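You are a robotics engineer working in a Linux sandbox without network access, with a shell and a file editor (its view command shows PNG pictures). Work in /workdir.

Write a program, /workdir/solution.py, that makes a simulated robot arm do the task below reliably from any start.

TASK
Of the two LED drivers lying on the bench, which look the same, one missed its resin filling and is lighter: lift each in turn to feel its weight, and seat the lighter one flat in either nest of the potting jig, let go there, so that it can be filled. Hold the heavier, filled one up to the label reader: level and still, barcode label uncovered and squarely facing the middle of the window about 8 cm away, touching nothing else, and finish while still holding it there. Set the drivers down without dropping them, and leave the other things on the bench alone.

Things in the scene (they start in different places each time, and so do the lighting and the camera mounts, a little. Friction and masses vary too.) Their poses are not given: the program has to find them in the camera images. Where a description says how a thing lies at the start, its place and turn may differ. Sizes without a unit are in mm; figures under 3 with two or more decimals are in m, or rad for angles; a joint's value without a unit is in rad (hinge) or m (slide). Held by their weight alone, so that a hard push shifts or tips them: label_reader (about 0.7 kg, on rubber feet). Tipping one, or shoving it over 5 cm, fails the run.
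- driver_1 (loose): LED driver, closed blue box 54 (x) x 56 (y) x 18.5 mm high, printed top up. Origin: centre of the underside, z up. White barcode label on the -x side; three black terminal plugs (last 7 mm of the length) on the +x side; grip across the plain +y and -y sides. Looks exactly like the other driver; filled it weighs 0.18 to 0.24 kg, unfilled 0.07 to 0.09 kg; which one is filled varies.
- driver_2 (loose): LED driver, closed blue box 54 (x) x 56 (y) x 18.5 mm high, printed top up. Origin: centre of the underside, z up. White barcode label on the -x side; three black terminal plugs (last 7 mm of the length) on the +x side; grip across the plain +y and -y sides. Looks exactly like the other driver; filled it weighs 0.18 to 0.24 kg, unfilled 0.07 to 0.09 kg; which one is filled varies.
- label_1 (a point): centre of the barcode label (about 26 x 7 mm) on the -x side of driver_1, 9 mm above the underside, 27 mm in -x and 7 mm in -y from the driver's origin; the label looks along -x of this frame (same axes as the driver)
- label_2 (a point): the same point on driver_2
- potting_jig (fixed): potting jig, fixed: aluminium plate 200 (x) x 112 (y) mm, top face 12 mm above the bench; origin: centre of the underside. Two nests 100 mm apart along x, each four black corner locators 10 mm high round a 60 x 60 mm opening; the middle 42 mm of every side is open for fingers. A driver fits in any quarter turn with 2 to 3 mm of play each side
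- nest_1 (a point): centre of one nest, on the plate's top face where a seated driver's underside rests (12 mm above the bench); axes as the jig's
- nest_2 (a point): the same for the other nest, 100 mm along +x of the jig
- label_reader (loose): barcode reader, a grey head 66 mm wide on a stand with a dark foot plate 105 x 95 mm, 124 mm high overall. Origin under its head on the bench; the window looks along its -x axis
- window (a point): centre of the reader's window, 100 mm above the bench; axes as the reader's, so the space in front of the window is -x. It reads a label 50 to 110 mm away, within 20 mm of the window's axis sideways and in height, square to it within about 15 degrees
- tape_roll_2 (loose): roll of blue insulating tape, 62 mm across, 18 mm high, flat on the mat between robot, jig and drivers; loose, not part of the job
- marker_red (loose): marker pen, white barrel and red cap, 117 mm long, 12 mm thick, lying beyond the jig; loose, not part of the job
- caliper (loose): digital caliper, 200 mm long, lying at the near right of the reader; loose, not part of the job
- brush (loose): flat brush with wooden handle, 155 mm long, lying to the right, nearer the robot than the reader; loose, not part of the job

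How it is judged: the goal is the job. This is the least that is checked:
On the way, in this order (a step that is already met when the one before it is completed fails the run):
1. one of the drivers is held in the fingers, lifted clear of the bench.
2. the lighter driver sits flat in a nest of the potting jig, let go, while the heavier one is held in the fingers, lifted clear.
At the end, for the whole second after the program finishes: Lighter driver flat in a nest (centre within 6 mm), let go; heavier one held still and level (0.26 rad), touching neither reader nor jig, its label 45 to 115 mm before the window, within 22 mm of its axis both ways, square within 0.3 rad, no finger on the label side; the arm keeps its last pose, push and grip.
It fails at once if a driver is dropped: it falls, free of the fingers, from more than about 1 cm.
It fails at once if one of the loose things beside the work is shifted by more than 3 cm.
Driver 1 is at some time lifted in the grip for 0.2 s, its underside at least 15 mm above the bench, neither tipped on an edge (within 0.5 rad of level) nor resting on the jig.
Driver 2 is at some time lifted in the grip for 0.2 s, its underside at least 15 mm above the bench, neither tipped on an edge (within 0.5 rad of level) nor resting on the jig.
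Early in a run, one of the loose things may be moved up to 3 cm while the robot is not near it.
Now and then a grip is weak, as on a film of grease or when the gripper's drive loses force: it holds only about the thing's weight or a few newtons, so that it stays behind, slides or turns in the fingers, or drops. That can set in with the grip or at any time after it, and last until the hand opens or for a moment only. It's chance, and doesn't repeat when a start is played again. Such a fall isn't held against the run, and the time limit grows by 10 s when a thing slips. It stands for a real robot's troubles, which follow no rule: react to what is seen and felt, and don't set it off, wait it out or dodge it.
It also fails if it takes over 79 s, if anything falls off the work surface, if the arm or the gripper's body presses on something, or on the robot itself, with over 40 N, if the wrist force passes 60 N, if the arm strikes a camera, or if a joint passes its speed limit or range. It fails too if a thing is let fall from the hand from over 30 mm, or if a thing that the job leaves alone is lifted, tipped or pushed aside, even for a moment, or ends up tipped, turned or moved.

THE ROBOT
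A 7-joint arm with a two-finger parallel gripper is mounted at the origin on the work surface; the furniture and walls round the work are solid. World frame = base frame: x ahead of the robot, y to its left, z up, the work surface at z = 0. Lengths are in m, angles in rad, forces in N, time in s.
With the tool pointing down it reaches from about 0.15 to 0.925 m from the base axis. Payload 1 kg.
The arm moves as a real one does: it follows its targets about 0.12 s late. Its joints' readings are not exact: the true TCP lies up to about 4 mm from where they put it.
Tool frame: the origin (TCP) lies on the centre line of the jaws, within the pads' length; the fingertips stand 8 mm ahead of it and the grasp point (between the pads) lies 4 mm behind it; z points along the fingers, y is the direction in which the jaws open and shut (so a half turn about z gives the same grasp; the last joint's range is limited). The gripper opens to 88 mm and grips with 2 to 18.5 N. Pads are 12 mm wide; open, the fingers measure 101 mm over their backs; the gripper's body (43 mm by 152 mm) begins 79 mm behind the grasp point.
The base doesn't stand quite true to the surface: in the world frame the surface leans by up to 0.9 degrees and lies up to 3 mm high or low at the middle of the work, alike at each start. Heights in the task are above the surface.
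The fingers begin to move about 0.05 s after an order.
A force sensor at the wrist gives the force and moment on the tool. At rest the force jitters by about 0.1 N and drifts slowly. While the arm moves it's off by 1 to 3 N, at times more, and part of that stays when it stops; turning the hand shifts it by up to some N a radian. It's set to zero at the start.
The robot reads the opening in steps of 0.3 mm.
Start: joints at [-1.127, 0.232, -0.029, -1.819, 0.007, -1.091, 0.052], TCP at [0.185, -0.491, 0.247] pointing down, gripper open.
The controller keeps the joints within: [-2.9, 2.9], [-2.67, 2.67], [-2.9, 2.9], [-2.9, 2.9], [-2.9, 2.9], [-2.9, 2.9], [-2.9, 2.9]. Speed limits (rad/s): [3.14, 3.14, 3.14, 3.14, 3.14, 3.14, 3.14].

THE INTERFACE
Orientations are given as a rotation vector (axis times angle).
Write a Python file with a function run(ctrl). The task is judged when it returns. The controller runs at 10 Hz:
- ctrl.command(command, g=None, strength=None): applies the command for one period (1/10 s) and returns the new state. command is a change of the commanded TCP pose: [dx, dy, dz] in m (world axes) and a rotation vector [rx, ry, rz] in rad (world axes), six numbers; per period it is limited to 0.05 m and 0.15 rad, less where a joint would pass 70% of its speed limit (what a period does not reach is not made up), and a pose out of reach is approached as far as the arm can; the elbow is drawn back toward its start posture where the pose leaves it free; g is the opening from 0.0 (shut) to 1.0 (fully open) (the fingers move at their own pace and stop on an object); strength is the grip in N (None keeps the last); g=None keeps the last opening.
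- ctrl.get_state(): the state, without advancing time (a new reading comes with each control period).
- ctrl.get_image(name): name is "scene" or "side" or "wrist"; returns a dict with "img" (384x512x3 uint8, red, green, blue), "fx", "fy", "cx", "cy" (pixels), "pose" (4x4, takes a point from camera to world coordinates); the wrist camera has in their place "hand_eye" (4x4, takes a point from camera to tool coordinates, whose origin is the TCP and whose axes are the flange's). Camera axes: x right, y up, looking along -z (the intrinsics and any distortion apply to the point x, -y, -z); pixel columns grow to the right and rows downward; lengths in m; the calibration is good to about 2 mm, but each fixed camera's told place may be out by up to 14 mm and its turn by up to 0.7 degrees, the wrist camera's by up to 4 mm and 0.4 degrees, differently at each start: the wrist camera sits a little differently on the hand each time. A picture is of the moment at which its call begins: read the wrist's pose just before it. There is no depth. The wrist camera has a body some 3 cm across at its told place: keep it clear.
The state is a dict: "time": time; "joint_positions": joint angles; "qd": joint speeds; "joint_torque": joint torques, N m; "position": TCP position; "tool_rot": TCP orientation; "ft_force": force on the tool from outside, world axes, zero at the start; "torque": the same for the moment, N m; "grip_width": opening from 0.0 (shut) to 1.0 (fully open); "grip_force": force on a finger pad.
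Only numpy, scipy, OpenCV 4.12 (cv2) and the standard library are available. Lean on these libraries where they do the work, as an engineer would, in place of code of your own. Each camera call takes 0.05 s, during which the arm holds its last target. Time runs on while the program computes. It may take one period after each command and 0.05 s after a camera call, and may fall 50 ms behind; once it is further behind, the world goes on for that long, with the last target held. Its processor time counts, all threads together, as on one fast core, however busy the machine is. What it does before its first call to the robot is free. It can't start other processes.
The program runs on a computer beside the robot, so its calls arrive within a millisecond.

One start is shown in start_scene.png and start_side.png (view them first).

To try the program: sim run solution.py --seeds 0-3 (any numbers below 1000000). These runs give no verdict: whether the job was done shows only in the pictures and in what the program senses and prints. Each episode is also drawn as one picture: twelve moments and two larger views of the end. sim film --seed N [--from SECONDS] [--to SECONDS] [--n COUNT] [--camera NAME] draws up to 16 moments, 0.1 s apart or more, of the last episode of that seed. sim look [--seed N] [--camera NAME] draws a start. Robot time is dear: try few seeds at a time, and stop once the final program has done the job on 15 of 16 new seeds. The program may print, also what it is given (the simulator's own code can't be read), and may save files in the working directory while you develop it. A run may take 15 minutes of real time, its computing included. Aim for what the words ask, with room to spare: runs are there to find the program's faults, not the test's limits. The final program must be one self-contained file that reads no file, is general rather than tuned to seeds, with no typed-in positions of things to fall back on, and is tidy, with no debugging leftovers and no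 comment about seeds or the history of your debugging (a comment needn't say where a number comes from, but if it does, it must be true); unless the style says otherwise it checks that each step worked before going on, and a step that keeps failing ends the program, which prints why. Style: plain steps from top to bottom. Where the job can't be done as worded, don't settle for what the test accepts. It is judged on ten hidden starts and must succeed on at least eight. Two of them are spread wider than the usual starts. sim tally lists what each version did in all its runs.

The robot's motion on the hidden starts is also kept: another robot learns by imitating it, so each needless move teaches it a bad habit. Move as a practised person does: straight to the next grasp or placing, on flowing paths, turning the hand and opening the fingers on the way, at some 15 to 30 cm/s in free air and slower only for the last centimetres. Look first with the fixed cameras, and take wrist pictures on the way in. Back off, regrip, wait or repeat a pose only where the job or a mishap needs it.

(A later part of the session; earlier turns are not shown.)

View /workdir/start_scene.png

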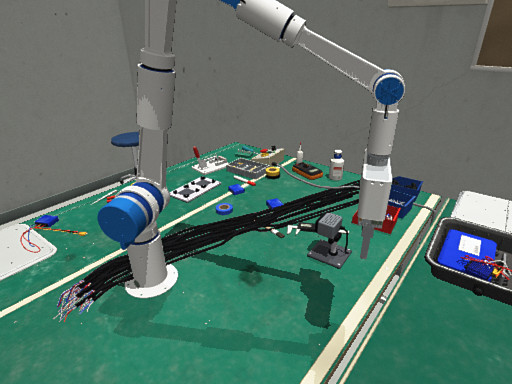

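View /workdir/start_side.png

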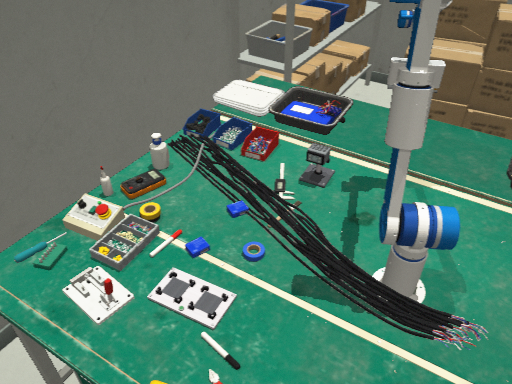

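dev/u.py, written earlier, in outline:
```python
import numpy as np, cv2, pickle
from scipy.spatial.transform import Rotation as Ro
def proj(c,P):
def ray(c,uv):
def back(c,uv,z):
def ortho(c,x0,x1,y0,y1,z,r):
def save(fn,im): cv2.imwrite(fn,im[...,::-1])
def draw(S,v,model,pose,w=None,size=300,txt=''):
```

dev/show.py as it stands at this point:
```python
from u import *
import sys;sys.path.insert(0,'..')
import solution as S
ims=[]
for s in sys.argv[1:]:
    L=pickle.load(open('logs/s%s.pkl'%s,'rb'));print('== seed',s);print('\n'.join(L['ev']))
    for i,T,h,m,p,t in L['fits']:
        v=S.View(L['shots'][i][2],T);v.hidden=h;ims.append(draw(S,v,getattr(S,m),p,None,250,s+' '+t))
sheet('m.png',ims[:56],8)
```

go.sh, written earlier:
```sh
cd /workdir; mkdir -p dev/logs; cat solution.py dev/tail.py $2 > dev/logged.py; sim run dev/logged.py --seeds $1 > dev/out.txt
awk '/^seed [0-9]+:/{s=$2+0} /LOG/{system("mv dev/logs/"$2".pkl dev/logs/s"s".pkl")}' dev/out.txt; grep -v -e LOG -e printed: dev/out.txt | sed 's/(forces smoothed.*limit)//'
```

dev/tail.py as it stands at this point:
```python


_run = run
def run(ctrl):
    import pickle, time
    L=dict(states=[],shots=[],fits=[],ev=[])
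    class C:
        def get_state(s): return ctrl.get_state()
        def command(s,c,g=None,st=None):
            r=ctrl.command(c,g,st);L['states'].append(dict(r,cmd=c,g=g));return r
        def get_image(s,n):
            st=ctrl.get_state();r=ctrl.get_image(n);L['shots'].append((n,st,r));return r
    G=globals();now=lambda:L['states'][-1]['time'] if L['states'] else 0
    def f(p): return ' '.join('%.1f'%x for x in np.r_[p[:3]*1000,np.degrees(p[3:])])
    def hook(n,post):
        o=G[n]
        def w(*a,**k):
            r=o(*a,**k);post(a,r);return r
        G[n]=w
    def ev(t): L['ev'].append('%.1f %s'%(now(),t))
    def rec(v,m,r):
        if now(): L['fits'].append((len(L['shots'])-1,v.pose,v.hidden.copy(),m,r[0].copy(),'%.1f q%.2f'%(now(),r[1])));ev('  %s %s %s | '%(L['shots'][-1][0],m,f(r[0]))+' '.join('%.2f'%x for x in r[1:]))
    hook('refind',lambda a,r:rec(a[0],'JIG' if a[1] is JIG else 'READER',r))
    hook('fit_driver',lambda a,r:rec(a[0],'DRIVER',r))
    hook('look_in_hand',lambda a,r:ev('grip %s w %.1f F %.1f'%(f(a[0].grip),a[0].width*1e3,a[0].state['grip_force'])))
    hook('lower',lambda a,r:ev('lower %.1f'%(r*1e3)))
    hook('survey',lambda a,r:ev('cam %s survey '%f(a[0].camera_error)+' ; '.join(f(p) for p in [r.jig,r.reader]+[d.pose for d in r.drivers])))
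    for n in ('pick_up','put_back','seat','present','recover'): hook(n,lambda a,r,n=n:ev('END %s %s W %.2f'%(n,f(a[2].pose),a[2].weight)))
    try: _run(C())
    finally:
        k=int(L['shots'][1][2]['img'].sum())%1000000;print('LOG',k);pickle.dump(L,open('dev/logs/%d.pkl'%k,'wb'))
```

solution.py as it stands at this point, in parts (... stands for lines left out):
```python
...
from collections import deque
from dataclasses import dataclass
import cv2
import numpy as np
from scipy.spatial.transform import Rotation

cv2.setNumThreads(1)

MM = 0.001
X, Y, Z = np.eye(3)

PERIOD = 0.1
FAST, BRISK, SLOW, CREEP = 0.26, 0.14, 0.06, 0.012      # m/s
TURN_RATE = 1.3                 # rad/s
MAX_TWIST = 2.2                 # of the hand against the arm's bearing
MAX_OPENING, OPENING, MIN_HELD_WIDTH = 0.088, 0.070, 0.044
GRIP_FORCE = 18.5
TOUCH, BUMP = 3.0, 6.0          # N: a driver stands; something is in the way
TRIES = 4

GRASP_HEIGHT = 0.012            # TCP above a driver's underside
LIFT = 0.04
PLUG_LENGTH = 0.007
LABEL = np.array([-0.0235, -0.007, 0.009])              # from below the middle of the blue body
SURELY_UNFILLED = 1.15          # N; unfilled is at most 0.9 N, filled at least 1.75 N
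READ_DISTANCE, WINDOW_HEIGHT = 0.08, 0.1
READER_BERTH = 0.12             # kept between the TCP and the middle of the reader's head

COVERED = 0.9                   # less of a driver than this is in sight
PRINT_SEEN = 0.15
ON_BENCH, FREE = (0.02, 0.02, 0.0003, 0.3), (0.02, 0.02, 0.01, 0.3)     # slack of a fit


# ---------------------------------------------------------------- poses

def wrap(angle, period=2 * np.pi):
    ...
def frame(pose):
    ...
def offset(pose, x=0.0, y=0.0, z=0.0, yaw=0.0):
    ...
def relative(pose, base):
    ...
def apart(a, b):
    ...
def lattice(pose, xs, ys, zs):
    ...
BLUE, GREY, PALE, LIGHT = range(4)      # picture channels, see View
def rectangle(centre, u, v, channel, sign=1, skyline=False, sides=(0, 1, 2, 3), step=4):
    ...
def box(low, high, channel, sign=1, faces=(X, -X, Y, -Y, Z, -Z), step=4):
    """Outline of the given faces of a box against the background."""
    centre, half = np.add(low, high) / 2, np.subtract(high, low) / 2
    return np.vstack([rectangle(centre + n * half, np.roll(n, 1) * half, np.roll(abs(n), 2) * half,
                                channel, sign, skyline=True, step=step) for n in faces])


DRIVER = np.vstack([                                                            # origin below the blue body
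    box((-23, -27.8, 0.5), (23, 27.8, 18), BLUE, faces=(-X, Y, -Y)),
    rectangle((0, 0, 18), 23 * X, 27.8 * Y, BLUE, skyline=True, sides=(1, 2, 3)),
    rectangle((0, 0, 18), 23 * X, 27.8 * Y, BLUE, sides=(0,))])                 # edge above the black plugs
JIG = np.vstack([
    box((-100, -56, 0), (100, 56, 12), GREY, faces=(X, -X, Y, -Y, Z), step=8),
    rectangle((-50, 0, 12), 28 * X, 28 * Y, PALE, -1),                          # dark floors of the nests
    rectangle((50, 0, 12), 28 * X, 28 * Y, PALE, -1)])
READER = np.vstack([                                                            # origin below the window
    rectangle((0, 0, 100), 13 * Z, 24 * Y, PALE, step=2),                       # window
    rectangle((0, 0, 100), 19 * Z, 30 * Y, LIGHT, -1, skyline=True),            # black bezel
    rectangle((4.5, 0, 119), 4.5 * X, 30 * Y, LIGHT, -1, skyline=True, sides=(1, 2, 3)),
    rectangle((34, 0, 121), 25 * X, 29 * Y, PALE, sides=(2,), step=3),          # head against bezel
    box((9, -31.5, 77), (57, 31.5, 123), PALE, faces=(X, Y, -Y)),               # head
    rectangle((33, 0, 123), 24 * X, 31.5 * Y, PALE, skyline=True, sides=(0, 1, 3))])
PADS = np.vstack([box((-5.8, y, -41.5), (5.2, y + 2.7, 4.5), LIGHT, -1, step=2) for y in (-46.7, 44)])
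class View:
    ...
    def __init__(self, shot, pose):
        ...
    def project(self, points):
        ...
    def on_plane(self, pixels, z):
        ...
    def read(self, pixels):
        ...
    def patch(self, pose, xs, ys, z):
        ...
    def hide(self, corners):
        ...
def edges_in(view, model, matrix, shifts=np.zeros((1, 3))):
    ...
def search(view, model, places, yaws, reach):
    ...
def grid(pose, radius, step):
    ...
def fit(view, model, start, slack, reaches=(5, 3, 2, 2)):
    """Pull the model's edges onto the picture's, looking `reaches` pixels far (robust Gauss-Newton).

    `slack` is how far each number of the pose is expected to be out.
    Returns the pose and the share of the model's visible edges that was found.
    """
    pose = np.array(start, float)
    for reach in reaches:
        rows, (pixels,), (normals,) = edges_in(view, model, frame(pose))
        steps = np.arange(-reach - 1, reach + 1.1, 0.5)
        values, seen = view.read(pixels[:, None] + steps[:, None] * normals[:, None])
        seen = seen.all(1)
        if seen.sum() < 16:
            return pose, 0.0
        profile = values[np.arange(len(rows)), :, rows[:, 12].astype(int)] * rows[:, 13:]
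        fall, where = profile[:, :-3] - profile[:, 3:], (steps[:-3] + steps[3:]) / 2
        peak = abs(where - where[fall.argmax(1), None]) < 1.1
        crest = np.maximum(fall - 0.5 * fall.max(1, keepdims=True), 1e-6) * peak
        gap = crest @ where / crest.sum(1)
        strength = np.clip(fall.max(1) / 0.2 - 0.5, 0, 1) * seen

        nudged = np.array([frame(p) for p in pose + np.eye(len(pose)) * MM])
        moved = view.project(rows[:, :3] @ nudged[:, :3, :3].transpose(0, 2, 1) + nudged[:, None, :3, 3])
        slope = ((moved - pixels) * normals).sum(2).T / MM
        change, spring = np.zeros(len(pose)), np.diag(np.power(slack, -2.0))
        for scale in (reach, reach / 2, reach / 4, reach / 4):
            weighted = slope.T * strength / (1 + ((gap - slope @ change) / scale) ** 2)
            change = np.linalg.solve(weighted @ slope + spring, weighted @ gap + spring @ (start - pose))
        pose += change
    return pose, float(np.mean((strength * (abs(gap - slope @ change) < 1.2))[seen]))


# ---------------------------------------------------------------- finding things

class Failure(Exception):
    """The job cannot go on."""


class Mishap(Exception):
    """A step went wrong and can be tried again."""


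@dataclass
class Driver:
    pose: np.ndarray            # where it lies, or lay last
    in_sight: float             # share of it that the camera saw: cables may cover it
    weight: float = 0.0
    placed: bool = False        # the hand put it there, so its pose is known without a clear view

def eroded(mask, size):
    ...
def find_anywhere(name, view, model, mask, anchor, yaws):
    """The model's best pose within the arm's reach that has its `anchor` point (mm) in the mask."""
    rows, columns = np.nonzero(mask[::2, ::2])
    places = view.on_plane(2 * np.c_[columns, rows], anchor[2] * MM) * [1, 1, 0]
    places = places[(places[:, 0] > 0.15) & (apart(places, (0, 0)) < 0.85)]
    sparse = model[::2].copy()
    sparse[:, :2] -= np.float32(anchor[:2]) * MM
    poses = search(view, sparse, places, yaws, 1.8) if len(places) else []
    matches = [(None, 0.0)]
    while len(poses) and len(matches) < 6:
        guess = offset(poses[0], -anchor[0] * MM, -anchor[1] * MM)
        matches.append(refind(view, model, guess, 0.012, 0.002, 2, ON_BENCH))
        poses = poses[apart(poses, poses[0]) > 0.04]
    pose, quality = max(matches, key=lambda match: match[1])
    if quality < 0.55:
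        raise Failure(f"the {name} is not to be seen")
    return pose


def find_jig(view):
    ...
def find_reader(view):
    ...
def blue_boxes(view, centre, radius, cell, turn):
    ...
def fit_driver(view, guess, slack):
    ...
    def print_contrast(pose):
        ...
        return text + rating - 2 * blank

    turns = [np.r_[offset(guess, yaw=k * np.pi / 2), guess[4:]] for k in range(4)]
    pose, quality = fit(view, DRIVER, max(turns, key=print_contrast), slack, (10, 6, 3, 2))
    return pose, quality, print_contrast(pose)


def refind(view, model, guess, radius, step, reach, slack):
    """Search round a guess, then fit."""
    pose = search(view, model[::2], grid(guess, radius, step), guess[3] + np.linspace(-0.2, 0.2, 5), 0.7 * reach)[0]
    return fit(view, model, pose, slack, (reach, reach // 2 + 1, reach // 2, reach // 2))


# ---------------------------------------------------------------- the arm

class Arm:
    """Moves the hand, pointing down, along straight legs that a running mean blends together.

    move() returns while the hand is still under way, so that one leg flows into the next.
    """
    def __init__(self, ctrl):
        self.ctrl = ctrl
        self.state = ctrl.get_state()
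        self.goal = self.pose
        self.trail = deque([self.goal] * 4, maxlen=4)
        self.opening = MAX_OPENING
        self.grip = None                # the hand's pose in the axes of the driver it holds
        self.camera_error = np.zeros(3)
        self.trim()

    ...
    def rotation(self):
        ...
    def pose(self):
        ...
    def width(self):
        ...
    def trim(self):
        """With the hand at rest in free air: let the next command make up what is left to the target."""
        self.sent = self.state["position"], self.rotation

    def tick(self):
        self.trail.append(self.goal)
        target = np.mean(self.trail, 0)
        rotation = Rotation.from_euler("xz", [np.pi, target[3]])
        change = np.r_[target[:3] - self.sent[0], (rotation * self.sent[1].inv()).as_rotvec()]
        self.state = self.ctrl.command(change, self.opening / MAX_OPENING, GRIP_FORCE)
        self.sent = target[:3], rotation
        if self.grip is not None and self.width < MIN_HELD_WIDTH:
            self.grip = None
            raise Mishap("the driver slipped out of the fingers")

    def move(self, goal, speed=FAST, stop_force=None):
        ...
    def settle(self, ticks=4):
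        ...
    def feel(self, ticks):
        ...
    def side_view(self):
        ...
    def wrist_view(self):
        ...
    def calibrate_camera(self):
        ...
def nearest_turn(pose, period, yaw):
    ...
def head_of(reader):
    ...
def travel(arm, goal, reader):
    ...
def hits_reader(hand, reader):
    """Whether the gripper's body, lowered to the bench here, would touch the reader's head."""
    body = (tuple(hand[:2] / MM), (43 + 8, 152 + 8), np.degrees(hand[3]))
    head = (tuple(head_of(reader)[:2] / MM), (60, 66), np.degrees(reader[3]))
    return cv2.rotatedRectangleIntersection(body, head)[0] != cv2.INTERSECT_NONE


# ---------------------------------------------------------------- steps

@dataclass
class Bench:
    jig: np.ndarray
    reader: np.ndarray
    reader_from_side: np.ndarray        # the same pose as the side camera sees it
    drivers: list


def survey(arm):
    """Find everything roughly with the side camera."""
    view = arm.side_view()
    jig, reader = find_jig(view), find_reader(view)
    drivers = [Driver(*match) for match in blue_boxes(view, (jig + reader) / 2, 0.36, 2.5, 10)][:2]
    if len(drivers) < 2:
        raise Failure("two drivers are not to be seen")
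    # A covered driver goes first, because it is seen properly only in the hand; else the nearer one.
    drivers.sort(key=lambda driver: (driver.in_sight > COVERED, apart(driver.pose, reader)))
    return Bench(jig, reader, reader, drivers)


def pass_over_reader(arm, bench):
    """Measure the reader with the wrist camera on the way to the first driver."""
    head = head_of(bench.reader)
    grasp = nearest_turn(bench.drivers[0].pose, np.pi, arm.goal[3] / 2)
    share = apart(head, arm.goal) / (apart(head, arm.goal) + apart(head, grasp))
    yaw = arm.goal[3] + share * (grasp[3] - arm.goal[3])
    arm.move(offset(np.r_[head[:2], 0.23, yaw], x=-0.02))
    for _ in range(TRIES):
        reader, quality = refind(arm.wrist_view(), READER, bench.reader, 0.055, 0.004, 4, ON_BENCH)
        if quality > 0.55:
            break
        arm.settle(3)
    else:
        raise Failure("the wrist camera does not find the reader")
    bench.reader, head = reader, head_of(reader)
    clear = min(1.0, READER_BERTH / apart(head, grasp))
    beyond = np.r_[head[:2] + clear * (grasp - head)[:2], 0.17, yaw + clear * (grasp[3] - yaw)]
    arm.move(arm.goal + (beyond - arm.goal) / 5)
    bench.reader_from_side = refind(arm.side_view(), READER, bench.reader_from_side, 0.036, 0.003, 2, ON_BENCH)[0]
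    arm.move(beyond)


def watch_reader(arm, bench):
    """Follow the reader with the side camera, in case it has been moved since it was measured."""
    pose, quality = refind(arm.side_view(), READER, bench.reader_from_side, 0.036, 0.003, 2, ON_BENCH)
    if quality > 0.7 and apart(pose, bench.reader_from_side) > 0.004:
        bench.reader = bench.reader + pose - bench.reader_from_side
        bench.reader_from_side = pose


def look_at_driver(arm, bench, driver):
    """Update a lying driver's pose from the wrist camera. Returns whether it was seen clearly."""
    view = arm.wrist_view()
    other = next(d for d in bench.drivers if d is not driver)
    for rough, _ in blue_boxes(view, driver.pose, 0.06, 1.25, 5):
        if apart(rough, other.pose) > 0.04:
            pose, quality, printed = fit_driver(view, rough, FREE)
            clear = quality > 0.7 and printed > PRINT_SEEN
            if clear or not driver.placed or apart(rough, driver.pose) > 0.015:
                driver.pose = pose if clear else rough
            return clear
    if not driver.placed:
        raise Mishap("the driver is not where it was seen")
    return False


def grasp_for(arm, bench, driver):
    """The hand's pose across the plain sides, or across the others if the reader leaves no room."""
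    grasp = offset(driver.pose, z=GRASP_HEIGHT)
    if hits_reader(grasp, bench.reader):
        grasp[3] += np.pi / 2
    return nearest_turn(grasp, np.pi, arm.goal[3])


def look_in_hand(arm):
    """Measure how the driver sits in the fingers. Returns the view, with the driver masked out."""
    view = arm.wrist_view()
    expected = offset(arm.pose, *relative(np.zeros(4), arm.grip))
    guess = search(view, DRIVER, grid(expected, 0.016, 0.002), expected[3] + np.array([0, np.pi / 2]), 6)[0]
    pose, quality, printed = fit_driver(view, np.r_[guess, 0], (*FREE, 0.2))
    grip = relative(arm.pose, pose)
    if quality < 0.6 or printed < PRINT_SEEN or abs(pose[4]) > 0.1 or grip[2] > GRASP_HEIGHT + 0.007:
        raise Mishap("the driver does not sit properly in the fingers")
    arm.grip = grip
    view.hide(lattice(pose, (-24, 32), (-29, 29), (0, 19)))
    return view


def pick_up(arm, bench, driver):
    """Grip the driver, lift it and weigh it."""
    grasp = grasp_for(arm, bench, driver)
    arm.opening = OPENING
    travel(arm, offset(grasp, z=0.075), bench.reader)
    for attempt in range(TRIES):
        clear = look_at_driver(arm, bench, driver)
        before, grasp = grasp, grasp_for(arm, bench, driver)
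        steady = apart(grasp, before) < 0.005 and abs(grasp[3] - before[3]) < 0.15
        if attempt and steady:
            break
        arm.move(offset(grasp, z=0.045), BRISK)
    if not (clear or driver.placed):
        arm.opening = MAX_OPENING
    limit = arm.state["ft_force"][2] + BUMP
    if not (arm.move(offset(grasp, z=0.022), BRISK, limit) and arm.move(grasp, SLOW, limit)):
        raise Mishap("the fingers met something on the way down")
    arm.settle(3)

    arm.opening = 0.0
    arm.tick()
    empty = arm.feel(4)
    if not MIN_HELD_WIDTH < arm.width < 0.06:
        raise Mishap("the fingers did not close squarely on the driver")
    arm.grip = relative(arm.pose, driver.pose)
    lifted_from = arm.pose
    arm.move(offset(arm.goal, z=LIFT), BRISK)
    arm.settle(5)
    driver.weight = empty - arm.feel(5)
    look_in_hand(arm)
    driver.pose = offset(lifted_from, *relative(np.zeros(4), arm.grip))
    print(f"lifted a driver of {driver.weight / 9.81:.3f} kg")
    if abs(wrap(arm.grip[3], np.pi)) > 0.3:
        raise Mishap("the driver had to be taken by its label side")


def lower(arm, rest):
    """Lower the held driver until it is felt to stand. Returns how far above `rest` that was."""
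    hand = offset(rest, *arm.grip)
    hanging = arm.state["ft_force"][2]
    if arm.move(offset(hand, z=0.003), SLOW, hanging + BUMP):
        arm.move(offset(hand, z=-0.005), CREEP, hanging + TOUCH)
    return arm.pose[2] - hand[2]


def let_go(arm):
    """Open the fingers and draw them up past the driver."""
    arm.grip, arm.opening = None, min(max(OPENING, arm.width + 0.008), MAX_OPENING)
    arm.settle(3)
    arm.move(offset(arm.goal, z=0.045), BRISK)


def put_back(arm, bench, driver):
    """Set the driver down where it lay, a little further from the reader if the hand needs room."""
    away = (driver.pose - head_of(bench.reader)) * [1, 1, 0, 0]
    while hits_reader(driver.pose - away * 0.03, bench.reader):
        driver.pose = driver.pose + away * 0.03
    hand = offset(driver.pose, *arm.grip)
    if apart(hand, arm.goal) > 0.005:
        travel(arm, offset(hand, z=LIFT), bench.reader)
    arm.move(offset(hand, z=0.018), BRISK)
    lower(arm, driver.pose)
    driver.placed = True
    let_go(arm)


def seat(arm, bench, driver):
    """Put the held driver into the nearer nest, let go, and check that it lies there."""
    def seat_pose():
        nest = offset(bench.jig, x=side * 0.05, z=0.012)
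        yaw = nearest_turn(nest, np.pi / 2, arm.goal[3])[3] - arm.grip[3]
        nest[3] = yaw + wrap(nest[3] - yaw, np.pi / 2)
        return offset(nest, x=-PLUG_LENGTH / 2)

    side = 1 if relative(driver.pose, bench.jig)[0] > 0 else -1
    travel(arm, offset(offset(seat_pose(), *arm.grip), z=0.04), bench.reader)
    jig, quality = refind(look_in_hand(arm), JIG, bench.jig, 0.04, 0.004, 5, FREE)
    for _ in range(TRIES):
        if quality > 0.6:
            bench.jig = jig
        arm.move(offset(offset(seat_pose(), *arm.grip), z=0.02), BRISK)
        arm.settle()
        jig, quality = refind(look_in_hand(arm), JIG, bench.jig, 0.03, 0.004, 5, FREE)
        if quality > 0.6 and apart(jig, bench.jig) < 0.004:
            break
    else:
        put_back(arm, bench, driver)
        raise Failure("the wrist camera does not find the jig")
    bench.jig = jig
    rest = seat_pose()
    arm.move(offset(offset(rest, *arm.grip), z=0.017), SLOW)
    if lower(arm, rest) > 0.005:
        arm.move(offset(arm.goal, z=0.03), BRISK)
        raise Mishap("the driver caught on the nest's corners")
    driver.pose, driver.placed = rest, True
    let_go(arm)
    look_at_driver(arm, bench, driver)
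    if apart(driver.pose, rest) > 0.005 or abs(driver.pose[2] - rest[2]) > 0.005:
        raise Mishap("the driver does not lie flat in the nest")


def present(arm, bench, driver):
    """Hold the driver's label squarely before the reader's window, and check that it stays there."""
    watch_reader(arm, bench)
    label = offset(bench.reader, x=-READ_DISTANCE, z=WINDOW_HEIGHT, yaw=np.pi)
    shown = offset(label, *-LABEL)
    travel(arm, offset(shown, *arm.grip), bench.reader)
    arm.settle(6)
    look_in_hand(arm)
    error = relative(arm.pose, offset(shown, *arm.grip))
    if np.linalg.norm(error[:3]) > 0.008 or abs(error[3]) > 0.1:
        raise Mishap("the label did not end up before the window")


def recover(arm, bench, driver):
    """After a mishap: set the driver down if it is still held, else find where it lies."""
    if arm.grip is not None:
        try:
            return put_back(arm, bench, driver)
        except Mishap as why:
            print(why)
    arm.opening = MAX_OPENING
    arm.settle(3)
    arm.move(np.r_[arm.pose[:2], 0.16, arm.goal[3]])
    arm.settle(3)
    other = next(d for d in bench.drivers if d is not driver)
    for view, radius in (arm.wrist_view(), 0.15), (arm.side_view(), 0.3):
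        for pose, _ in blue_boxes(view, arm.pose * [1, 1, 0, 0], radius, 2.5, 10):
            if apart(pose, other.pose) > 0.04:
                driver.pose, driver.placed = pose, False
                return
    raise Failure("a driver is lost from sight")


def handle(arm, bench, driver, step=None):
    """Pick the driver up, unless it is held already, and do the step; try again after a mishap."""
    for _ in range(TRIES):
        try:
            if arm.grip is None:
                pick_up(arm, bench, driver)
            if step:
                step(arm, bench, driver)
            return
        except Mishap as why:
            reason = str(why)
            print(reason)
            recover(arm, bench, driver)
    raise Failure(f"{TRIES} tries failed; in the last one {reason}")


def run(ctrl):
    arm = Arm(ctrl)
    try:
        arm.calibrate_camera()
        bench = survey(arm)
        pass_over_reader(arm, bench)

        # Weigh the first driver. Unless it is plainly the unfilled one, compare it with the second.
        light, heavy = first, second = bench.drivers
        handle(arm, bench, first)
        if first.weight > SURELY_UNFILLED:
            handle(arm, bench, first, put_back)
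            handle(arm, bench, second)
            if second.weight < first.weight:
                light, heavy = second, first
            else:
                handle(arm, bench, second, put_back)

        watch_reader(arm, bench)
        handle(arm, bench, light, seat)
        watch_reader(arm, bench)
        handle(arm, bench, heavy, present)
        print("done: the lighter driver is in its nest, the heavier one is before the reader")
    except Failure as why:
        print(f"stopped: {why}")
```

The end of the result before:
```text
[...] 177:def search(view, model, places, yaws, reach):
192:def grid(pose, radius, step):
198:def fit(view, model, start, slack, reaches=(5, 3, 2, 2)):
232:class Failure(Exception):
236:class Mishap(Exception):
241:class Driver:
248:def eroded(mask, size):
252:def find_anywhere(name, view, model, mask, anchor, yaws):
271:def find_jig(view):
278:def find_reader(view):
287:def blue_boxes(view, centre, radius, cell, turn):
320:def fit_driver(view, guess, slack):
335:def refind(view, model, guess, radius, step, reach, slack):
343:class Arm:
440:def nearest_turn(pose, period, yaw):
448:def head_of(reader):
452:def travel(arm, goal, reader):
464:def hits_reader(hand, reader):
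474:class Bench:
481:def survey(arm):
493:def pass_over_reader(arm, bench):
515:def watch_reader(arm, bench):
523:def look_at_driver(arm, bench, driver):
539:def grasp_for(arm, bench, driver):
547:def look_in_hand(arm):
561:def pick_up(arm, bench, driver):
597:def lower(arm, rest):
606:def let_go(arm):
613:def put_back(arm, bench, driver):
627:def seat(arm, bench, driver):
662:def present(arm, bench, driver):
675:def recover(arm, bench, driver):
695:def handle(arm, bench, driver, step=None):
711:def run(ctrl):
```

```bash
cd /workdir; python3 - <<'E'
s=open('solution.py').read()
def rep(a,b):
    global s
    assert a in s,a
    s=s.replace(a,b)
rep("box((-23, -27.8, 0.5), (23, 27.8, 18)","box((-23.2, -27.8, 0.5), (23.2, 27.8, 18)");rep("23 * X, 27.8","23.7 * X, 27.8");rep("(0,))])                 #","(0,))])               #")
rep("""    weight: float = 0.0
    placed: bool = False        # the hand put it there, so its pose is known without a clear view
""","""    known: bool = False         # the pose is exact: it was seen clearly, or the hand put it there
    weight: float = None
    home: np.ndarray = None     # where it was first lifted from
""")
rep("refind(view, model, guess, 0.012, 0.002, 2, ON_BENCH)","refind(view, model, guess, 0.012, 0.002, ON_BENCH)")
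a=s.index('def refind(');b=s.index('# ---------------------------------------------------------------- the arm')
s=s[:a]+'''def refind(view, model, guess, radius, step, slack):
    """Search round a guess in steps of `step`, then fit."""
    step_pixels = step * view.lens[0, 0] / np.linalg.norm(view.pose[:3, 3] - guess[:3] - model[:, :3].mean(0))
    step_yaw = min(0.1, 2 * step / abs(model[:, :2]).max())
    yaws = guess[3] + step_yaw * np.arange(-2, 3)
    pose = search(view, model[::2], grid(guess, radius, step), yaws, max(1.4, step_pixels))[0]
    return fit(view, model, pose, slack, np.ceil(max(2, 1.3 * step_pixels) * np.array([1, 0.6, 0.3, 0.3])))


'''+s[b:]
rep("        self.opening = MAX_OPENING\n        self.grip","        self.opening, self.strength = MAX_OPENING, FIRM\n        self.grip")
rep("MAX_OPENING, GRIP_FORCE)","MAX_OPENING, self.strength)")
rep("GRIP_FORCE = 18.5","FIRM, GENTLE = 18.5, 12.0       # N of grip, for carrying and for setting down")
rep("        self.trim()\n",'        self.sent = self.state["position"], self.rotation\n')
a=s.index('    def trim(');b=s.index('    def tick(')
s=s[:a]+'''    @property
    def grips_weakly(self):
        return self.state["grip_force"] < self.strength / 2

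'''+s[b:]
rep("COVERED = 0.9 ","COVERED = 0.85")
s=s[:s.index('# ---------------------------------------------------------------- steps')]+'''# ---------------------------------------------------------------- steps

@dataclass
class Bench:
    jig: np.ndarray
    reader: np.ndarray
    reader_from_side: np.ndarray        # the same pose as the side camera sees it
    drivers: list

    def other(self, driver):
        return self.drivers[self.drivers[0] is driver]


def survey(arm):
    """Find everything roughly with the side camera."""
    view = arm.side_view()
    jig, reader = find_jig(view), find_reader(view)
    drivers = [Driver(*match) for match in blue_boxes(view, (jig + reader) / 2, 0.36, 2.5, 10)][:2]
    if len(drivers) < 2:
        raise Failure("two drivers are not to be seen")
    # A covered driver goes first, because it is seen properly only in the hand; else the nearer one.
    drivers.sort(key=lambda driver: (driver.in_sight > COVERED, apart(driver.pose, reader)))
    return Bench(jig, reader, reader, drivers)


def watch_reader(arm, bench):
    """Follow the reader with the side camera, in case it is nudged. Returns whether it has moved."""
    pose, quality = refind(arm.side_view(), READER, bench.reader_from_side, 0.036, 0.003, ON_BENCH)
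    moved = quality > 0.7 and apart(pose, bench.reader_from_side) > 0.004
    if moved:
        bench.reader = bench.reader + pose - bench.reader_from_side
        bench.reader_from_side = pose
    return moved


def pass_over_reader(arm, bench):
    """Measure the reader with the wrist camera on the way to the first driver."""
    head = head_of(bench.reader)
    grasp = nearest_turn(bench.drivers[0].pose, np.pi, arm.goal[3] / 2)
    share = apart(head, arm.goal) / (apart(head, arm.goal) + apart(head, grasp))
    yaw = arm.goal[3] + share * (grasp[3] - arm.goal[3])
    share = min(1.0, READER_BERTH / apart(head, grasp))
    beyond = np.r_[head[:2] + share * (grasp - head)[:2], 0.17, yaw + share * (grasp[3] - yaw)]
    above = offset(np.r_[head[:2], 0.23, yaw], x=-0.02)
    arm.move(above)
    for attempt in range(TRIES):
        reader, quality = refind(arm.wrist_view(), READER, bench.reader, 0.06, 0.003, ON_BENCH)
        arm.move(above + (beyond - above) * (attempt + 1) / 6)
        if not watch_reader(arm, bench) and quality > 0.55:
            break
    else:
        raise Failure("the wrist camera does not find the reader")

    # The side camera errs alike, only less, for the things nearer to it.
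    error = (reader - bench.reader_from_side) * [1, 1, 0, 0]
    bench.reader, bench.jig = reader, bench.jig + 0.6 * error
    for driver in bench.drivers:
        driver.pose = driver.pose + 0.8 * error
    arm.move(beyond + error)


def look_at_driver(arm, bench, driver):
    """Update a lying driver's pose from the wrist camera."""
    view = arm.wrist_view()
    for rough, _ in blue_boxes(view, driver.pose, 0.06, 1.25, 5):
        if apart(rough, bench.other(driver).pose) > 0.04:
            pose, quality, printed = fit_driver(view, rough, FREE)
            if quality > 0.7 and printed > PRINT_SEEN:
                driver.pose, driver.known = pose, True
            elif not driver.known or apart(rough, driver.pose) > 0.012:
                driver.pose, driver.known = rough, False
            return
    if not driver.known:
        raise Mishap("the driver is not where it was seen")


def look_in_hand(arm):
    """Measure how the driver sits in the fingers. Returns the view, with the driver masked out."""
    view = arm.wrist_view()
    expected = offset(arm.pose, *relative(np.zeros(4), arm.grip))
    guess = search(view, DRIVER, grid(expected, 0.02, 0.002), arm.pose[3] + np.array([0, np.pi / 2]), 6)[0]
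    pose, quality, printed = fit_driver(view, np.r_[guess, 0], (*FREE, 0.2))
    if quality < 0.6 or printed < PRINT_SEEN:
        raise Mishap("the driver is not seen upright in the fingers")
    arm.grip = relative(arm.pose, pose)
    if abs(pose[4]) > MAX_PITCH or arm.grip[2] > GRASP_HEIGHT + 0.006:
        raise Mishap("the driver has slid in the fingers")
    view.hide(lattice(pose, (-24, 32), (-29, 29), (0, 19)))
    return view


def grasp_for(arm, bench, driver):
    """The hand's pose across the plain sides, or across the others if the reader leaves no room."""
    grasp = offset(driver.pose, z=GRASP_HEIGHT)
    if hits_reader(grasp, bench.reader):
        grasp[3] += np.pi / 2
    return nearest_turn(grasp, np.pi, arm.goal[3])


def reach_for(arm, bench, driver):
    """Bring the open fingers down round the driver, looking at it on the way in."""
    grasp = grasp_for(arm, bench, driver)
    arm.opening = OPENING
    travel(arm, offset(grasp, z=0.075), bench.reader)
    for attempt in range(TRIES):
        look_at_driver(arm, bench, driver)
        before, grasp = grasp, grasp_for(arm, bench, driver)
        if attempt and apart(grasp, before) < 0.005 and abs(grasp[3] - before[3]) < 0.15:
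            break
        arm.move(offset(grasp, z=0.045), BRISK)
    if not driver.known:
        arm.opening = MAX_OPENING
    limit = arm.state["ft_force"][2] + BUMP
    if not (arm.move(offset(grasp, z=0.022), BRISK if driver.known else SLOW, limit)
            and arm.move(grasp, SLOW if driver.known else CREEP, limit)):
        arm.move(offset(arm.goal, z=0.002), SLOW)


def pick_up(arm, bench, driver):
    """Grip the driver and lift it; the first time, hold it still to feel its weight."""
    reach_for(arm, bench, driver)
    arm.settle(2)
    empty = arm.feel(4 if driver.weight is None else 1)
    for _ in range(TRIES):
        arm.opening, arm.strength = 0.0, FIRM
        arm.settle(4)
        if not arm.grips_weakly:
            break
        print("the grip is weak")
        arm.opening = OPENING
        arm.settle(3)
    if not MIN_HELD_WIDTH < arm.width < 0.06:
        raise Mishap("the fingers did not get a firm, square grip")

    lifted_from = arm.pose
    arm.grip = relative(lifted_from, driver.pose)
    arm.move(offset(arm.goal, z=LIFT), BRISK)
    weight = driver.weight
    if weight is None:
        arm.settle(4)
        weight = empty - arm.feel(5)
    else:
        arm.tick()
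    look_in_hand(arm)
    if arm.grips_weakly:
        raise Mishap("the grip has gone weak")
    if driver.weight is None:
        print(f"lifted a driver of {weight / 9.81:.3f} kg")
        driver.weight, driver.home = weight, offset(lifted_from, *relative(np.zeros(4), arm.grip))
    if abs(wrap(arm.grip[3], np.pi)) > 0.3 or abs(arm.grip[0]) > 0.01:
        raise Mishap("the driver is not held across the middle of its plain sides")


def lower(arm, rest, speed):
    """Lower the held driver until it is felt to stand. Returns how far above `rest` that was."""
    hand = offset(rest, *arm.grip)
    hanging = arm.state["ft_force"][2]
    arm.strength = GENTLE
    if arm.move(offset(hand, z=0.003), speed, hanging + BUMP):
        arm.move(offset(hand, z=-0.006), CREEP, hanging + TOUCH)
    return arm.pose[2] - hand[2]


def let_go(arm):
    """Open the fingers and draw them up past the driver."""
    arm.grip, arm.opening = None, OPENING
    arm.settle(2)
    arm.move(offset(arm.goal, z=0.045), BRISK)


def put_back(arm, bench, driver):
    """Set the driver down where it lay, a little further from the reader if the hand needs room."""
    rest = driver.pose if driver.home is None else driver.home
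    nudge = (rest - head_of(bench.reader)) * [0.03, 0.03, 0, 0]
    while hits_reader(rest - nudge, bench.reader):
        rest = rest + nudge
    hand = offset(rest, *arm.grip)
    if apart(hand, arm.goal) > 0.005:
        travel(arm, offset(hand, z=LIFT), bench.reader)
    arm.move(offset(hand, z=0.018), BRISK)
    lower(arm, rest, SLOW)
    driver.pose, driver.known = rest, True
    let_go(arm)


def seat(arm, bench, driver):
    """Put the held driver into the nearer nest, let go, and check that it lies there."""
    def seated():
        nest = offset(bench.jig, x=side * 0.05, z=0.012)
        yaw = nearest_turn(nest, np.pi / 2, arm.goal[3])[3] - arm.grip[3]
        nest[3] = yaw + wrap(nest[3] - yaw, np.pi / 2)
        return offset(nest, x=-PLUG_LENGTH / 2)

    def hand_above(height):
        return offset(offset(seated(), *arm.grip), z=height)

    side = 1 if relative(driver.pose, bench.jig)[0] > 0 else -1
    travel(arm, hand_above(0.04), bench.reader)
    jig, quality = refind(look_in_hand(arm), JIG, bench.jig, 0.033, 0.003, FREE)
    for _ in range(TRIES):
        if quality > 0.6:
            bench.jig = jig
        arm.move(hand_above(0.018), BRISK)
        arm.settle(3)
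        jig, quality = refind(look_in_hand(arm), JIG, bench.jig, 0.026, 0.002, FREE)
        if quality > 0.6 and apart(jig, bench.jig) < 0.003:
            break
    else:
        raise Mishap("the wrist camera does not find the jig")
    bench.jig = jig
    arm.move(hand_above(0.016), SLOW)
    rest = seated()
    if lower(arm, rest, CAREFUL) > 0.005:
        arm.move(offset(arm.goal, z=0.03), BRISK)
        raise Mishap("the driver caught on the nest's corners")
    driver.pose, driver.known = rest, True
    let_go(arm)
    look_at_driver(arm, bench, driver)
    if apart(driver.pose, rest) > 0.005 or abs(driver.pose[2] - rest[2]) > 0.005:
        raise Mishap("the driver does not lie flat in the nest")


def present(arm, bench, driver):
    """Hold the driver's label squarely before the reader's window, and check that it stays there."""
    if driver.weight <= bench.other(driver).weight:
        put_back(arm, bench, driver)
        raise Failure("the second driver is no heavier than the seated one")
    watch_reader(arm, bench)
    label = offset(bench.reader, x=-READ_DISTANCE, z=WINDOW_HEIGHT, yaw=np.pi)
    shown = offset(label, *-LABEL)
    travel(arm, offset(shown, *arm.grip), bench.reader)
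    arm.settle(7)
    look_in_hand(arm)
    if arm.grips_weakly:
        raise Mishap("the grip has gone weak")
    error = relative(arm.pose, offset(shown, *arm.grip))
    if np.linalg.norm(error[:3]) > 0.008 or abs(error[3]) > 0.1:
        raise Mishap("the label did not end up before the window")


def recover(arm, bench, driver):
    """After a mishap: set the driver down if it is still held, else rise and find where it lies."""
    if arm.grip is not None:
        try:
            return put_back(arm, bench, driver)
        except Mishap as why:
            print(why)
    arm.opening = OPENING
    lost_at = arm.pose * [1, 1, 0, 0]
    for height in (0.11, 0.24):
        arm.move(np.r_[lost_at[:2], height, arm.goal[3]], BRISK)
        arm.settle(3)
        for look, radius in (arm.wrist_view, 0.15), (arm.side_view, 0.25):
            for pose, _ in blue_boxes(look(), lost_at, radius, 2.5, 10):
                if apart(pose, bench.other(driver).pose) > 0.04:
                    driver.pose, driver.known = pose, False
                    return
    raise Failure("a driver is lost from sight")


'''+s[s.index('def handle('):]
rep("        watch_reader(arm, bench)\n        handle(arm, bench, light, seat)","        watch_reader(arm, bench)\n        handle(arm, bench, light, seat)")
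rep("FAST, BRISK, SLOW, CREEP = 0.26, 0.14, 0.06, 0.012      # m/s","FAST, BRISK, SLOW, CAREFUL, CREEP = 0.26, 0.14, 0.06, 0.035, 0.012      # m/s")
rep("LIFT = 0.04\n","LIFT = 0.04\nMAX_PITCH = 0.1                 # of a driver in the fingers\n")
open('solution.py','w').write(s)
E
cd dev; sed -i 's/a\[2\].weight)/a[2].weight or 0)/' tail.py; cat > t4.py <<'E'
from u import *
import sys;sys.path.insert(0,'..')
import solution as S
D=pickle.load(open('sides.pkl','rb'));ims=[]
for s in sorted(D):
    im=ortho(D[s],.28,.72,.0,.44,.012,.0022).copy();cv2.putText(im,str(s),(2,190),0,.6,(255,255,0),2);ims.append(im)
sheet('m2.png',ims,10)
E
python3 t4.py; bash go.sh 0-3; python3 show.py 0 1 2 3 | grep -v "DRIVER"
```

View /workdir/dev/m2.png

```text
seed 0: ran (17.31 s, 0.36 s of it while the program computed)
  peaks : {'wrist_N': 10.19, 'joint_speed': 0.53}
    lifted a driver of 0.078 kg
    lifted a driver of 0.224 kg
    done: the lighter driver is in its nest, the heavier one is before the reader
seed 1: ran (17.91 s, 0.36 s of it while the program computed)
  peaks : {'wrist_N': 8.9, 'joint_speed': 0.41}
    lifted a driver of 0.105 kg
    lifted a driver of 0.258 kg
    done: the lighter driver is in its nest, the heavier one is before the reader
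seed 2: ran (26.69 s, 0.34 s of it while the program computed)
  peaks : {'wrist_N': 8.06, 'joint_speed': 0.36}
    lifted a driver of 0.211 kg
    the driver has slid in the fingers
    lifted a driver of 0.086 kg
    done: the lighter driver is in its nest, the heavier one is before the reader
seed 3: ran (17.47 s, 0.33 s of it while the program computed)
  peaks : {'wrist_N': 8.54, 'joint_speed': 0.31}
    lifted a driver of 0.092 kg
    lifted a driver of 0.220 kg
    done: the lighter driver is in its nest, the heavier one is before the reader
seed 0 drawn, picture: /workdir/pics/film_9_0.png
seed 1 drawn, picture: /workdir/pics/film_9_1.png
seed 2 drawn, picture: /workdir/pics/film_9_2.png
seed 3 drawn, picture: /workdir/pics/film_9_3.png
4 run
== seed 0
0.0 cam -1.5 0.9 -0.4 survey 350.8 312.3 -0.0 -10.7 ; 481.2 -248.7 -0.0 -80.4 ; 531.0 21.8 -0.0 -40.0 ; 516.0 206.8 -0.0 -20.0
1.9   wrist READER 504.3 -281.3 0.0 -83.3 | 0.71
2.0   side READER 481.3 -248.9 -0.0 -80.5 | 0.83
6.3 grip 0.5 -0.3 13.7 0.1 w 55.5 F 18.5
6.3 END pick_up 554.9 -0.1 0.7 -35.6 W 0.76
6.3   side READER 483.7 -264.8 -0.0 -81.2 | 0.89
7.6 grip 0.7 -0.3 14.0 0.2 w 55.5 F 18.5
7.6   wrist JIG 364.2 302.5 0.9 -11.5 | 0.77
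8.1 grip 0.9 -0.2 14.3 0.2 w 55.5 F 18.5
8.1   wrist JIG 363.7 301.9 0.7 -11.5 | 0.85
9.3 lower 0.1
9.8 END seat 410.6 292.5 13.4 -11.3 W 0.76
9.8   side READER 483.7 -264.8 -0.0 -80.6 | 0.90
13.5 grip -0.3 -0.4 12.6 -0.2 w 55.9 F 18.5
13.5 END pick_up 536.9 193.0 -0.4 -25.9 W 2.20
13.5   side READER 483.7 -265.0 -0.0 -80.5 | 0.91
16.0 grip -0.4 -0.4 12.5 -0.0 w 55.9 F 18.5
16.0 END present 536.9 193.0 -0.4 -25.9 W 2.20
== seed 1
0.0 cam -0.9 -3.1 0.1 survey 398.2 240.0 -0.0 11.0 ; 561.3 -89.0 -0.0 -91.5 ; 637.3 0.5 -0.0 40.0 ; 579.8 103.0 -0.0 -40.0
2.4   wrist READER 574.0 -89.9 0.0 -93.7 | 0.84
2.6   side READER 583.7 -99.4 -0.0 -91.6 | 0.92
2.6   wrist READER 596.4 -99.4 -0.1 -93.4 | 0.85
2.8   side READER 583.9 -99.5 -0.0 -91.6 | 0.91
6.7 grip 0.4 0.2 12.3 179.9 w 55.9 F 18.5
6.7 END pick_up 650.2 1.8 -2.7 223.4 W 1.03
6.7   side READER 583.7 -99.4 -0.0 -91.2 | 0.91
8.0 grip 0.4 0.1 12.4 179.8 w 55.9 F 18.5
8.0   wrist JIG 403.3 248.4 -0.3 9.6 | 0.73
8.5 grip 0.4 0.1 12.5 179.8 w 55.9 F 18.5
8.5   wrist JIG 402.9 247.9 -0.3 9.9 | 0.75
9.7 lower 0.1
10.2 END seat 456.7 256.8 12.1 189.6 W 1.03
10.2   side READER 584.2 -99.8 -0.0 -90.8 | 0.55
14.1 grip -0.6 -0.2 11.3 -0.1 w 55.9 F 18.5
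14.1 END pick_up 590.6 109.0 -1.5 -35.2 W 2.53
14.1   side READER 583.6 -99.3 -0.0 -91.2 | 0.92
16.6 grip -0.3 -0.2 11.6 -0.1 w 55.9 F 18.5
16.6 END present 590.6 109.0 -1.5 -35.2 W 2.53
== seed 2
0.0 cam -2.3 0.1 1.0 survey 423.8 301.9 -0.0 -9.1 ; 557.5 -106.0 -0.0 -102.6 ; 680.6 18.0 -0.0 20.0 ; 593.1 158.0 -0.0 -10.0
2.3   wrist READER 567.2 -118.4 0.1 -104.2 | 0.66
2.5   side READER 573.0 -96.7 -0.0 -101.9 | 0.85
2.5   wrist READER 567.4 -118.1 0.1 -105.1 | 0.75
2.7   side READER 573.1 -96.7 -0.0 -101.8 | 0.85
6.6 grip -0.1 -0.0 12.5 -180.0 w 55.9 F 18.5
6.6 END pick_up 674.2 -3.2 -3.0 197.2 W 2.07
7.4 lower 5.5
7.9 END put_back 674.0 -3.7 -3.2 197.2 W 2.07
12.6 lower 1.1
13.1 END put_back 583.7 143.2 -2.1 169.6 W 0.00
13.1 END recover 583.7 143.2 -2.1 169.6 W 0.00
16.3 grip -0.3 -0.1 13.0 -179.8 w 55.9 F 18.5
16.3 END pick_up 583.8 142.9 -1.6 169.6 W 0.84
16.3   side READER 573.1 -96.6 -0.0 -101.9 | 0.85
17.1 grip -0.3 0.0 12.9 -179.8 w 55.9 F 18.5
17.1   wrist JIG 410.5 290.7 -0.9 -9.7 | 0.88
17.7 grip -0.4 -0.1 13.2 -179.8 w 55.9 F 18.5
17.7   wrist JIG 410.7 289.5 -0.3 -10.0 | 0.76
18.8 lower -0.3
19.3 END seat 464.2 279.9 12.2 170.1 W 0.84
19.3   side READER 573.3 -96.8 -0.0 -101.8 | 0.81
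22.8 grip 0.1 0.0 12.5 -179.9 w 55.9 F 18.5
22.8 END pick_up 674.6 -5.0 -3.3 197.4 W 2.07
22.8   side READER 573.3 -97.0 -0.0 -102.2 | 0.84
25.3 grip -0.0 -0.1 12.6 -179.9 w 55.9 F 18.5
25.3 END present 674.6 -5.0 -3.3 197.4 W 2.07
== seed 3
0.0 cam 0.8 -0.3 -0.9 survey 455.9 247.1 -0.0 2.1 ; 441.6 -126.0 -0.0 -100.6 ; 451.3 -4.4 -0.0 -30.0 ; 648.8 98.1 -0.0 10.0
2.0   wrist READER 451.1 -115.5 0.0 -90.7 | 0.36
2.2   side READER 462.9 -134.7 -0.0 -100.6 | 0.92
2.2   wrist READER 458.8 -119.7 -0.0 -101.2 | 0.69
2.4   side READER 463.0 -134.7 -0.0 -100.5 | 0.91
6.2 grip 0.0 0.1 13.3 179.8 w 55.9 F 18.5
6.2 END pick_up 447.0 9.6 0.9 154.7 W 0.91
6.2   side READER 463.0 -134.1 -0.0 -99.4 | 0.35
7.3 grip 0.0 0.1 13.4 180.0 w 55.9 F 18.5
7.3   wrist JIG 450.6 255.8 0.9 1.1 | 0.87
7.9 grip -0.1 0.1 13.6 179.9 w 55.9 F 18.5
7.9   wrist JIG 449.4 255.7 -0.7 1.2 | 0.83
8.9 lower 1.2
9.4 END seat 403.6 254.5 13.0 181.2 W 0.91
9.4   side READER 462.9 -134.4 -0.0 -100.5 | 0.93
13.7 grip 0.6 0.2 12.6 179.9 w 55.9 F 18.5
13.7 END pick_up 644.3 109.5 -2.1 191.0 W 2.16
13.7   side READER 463.1 -134.5 -0.0 -101.0 | 0.93
16.1 grip 0.6 0.2 12.7 179.9 w 55.9 F 18.5
16.1 END present 644.3 109.5 -2.1 191.0 W 2.16
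```

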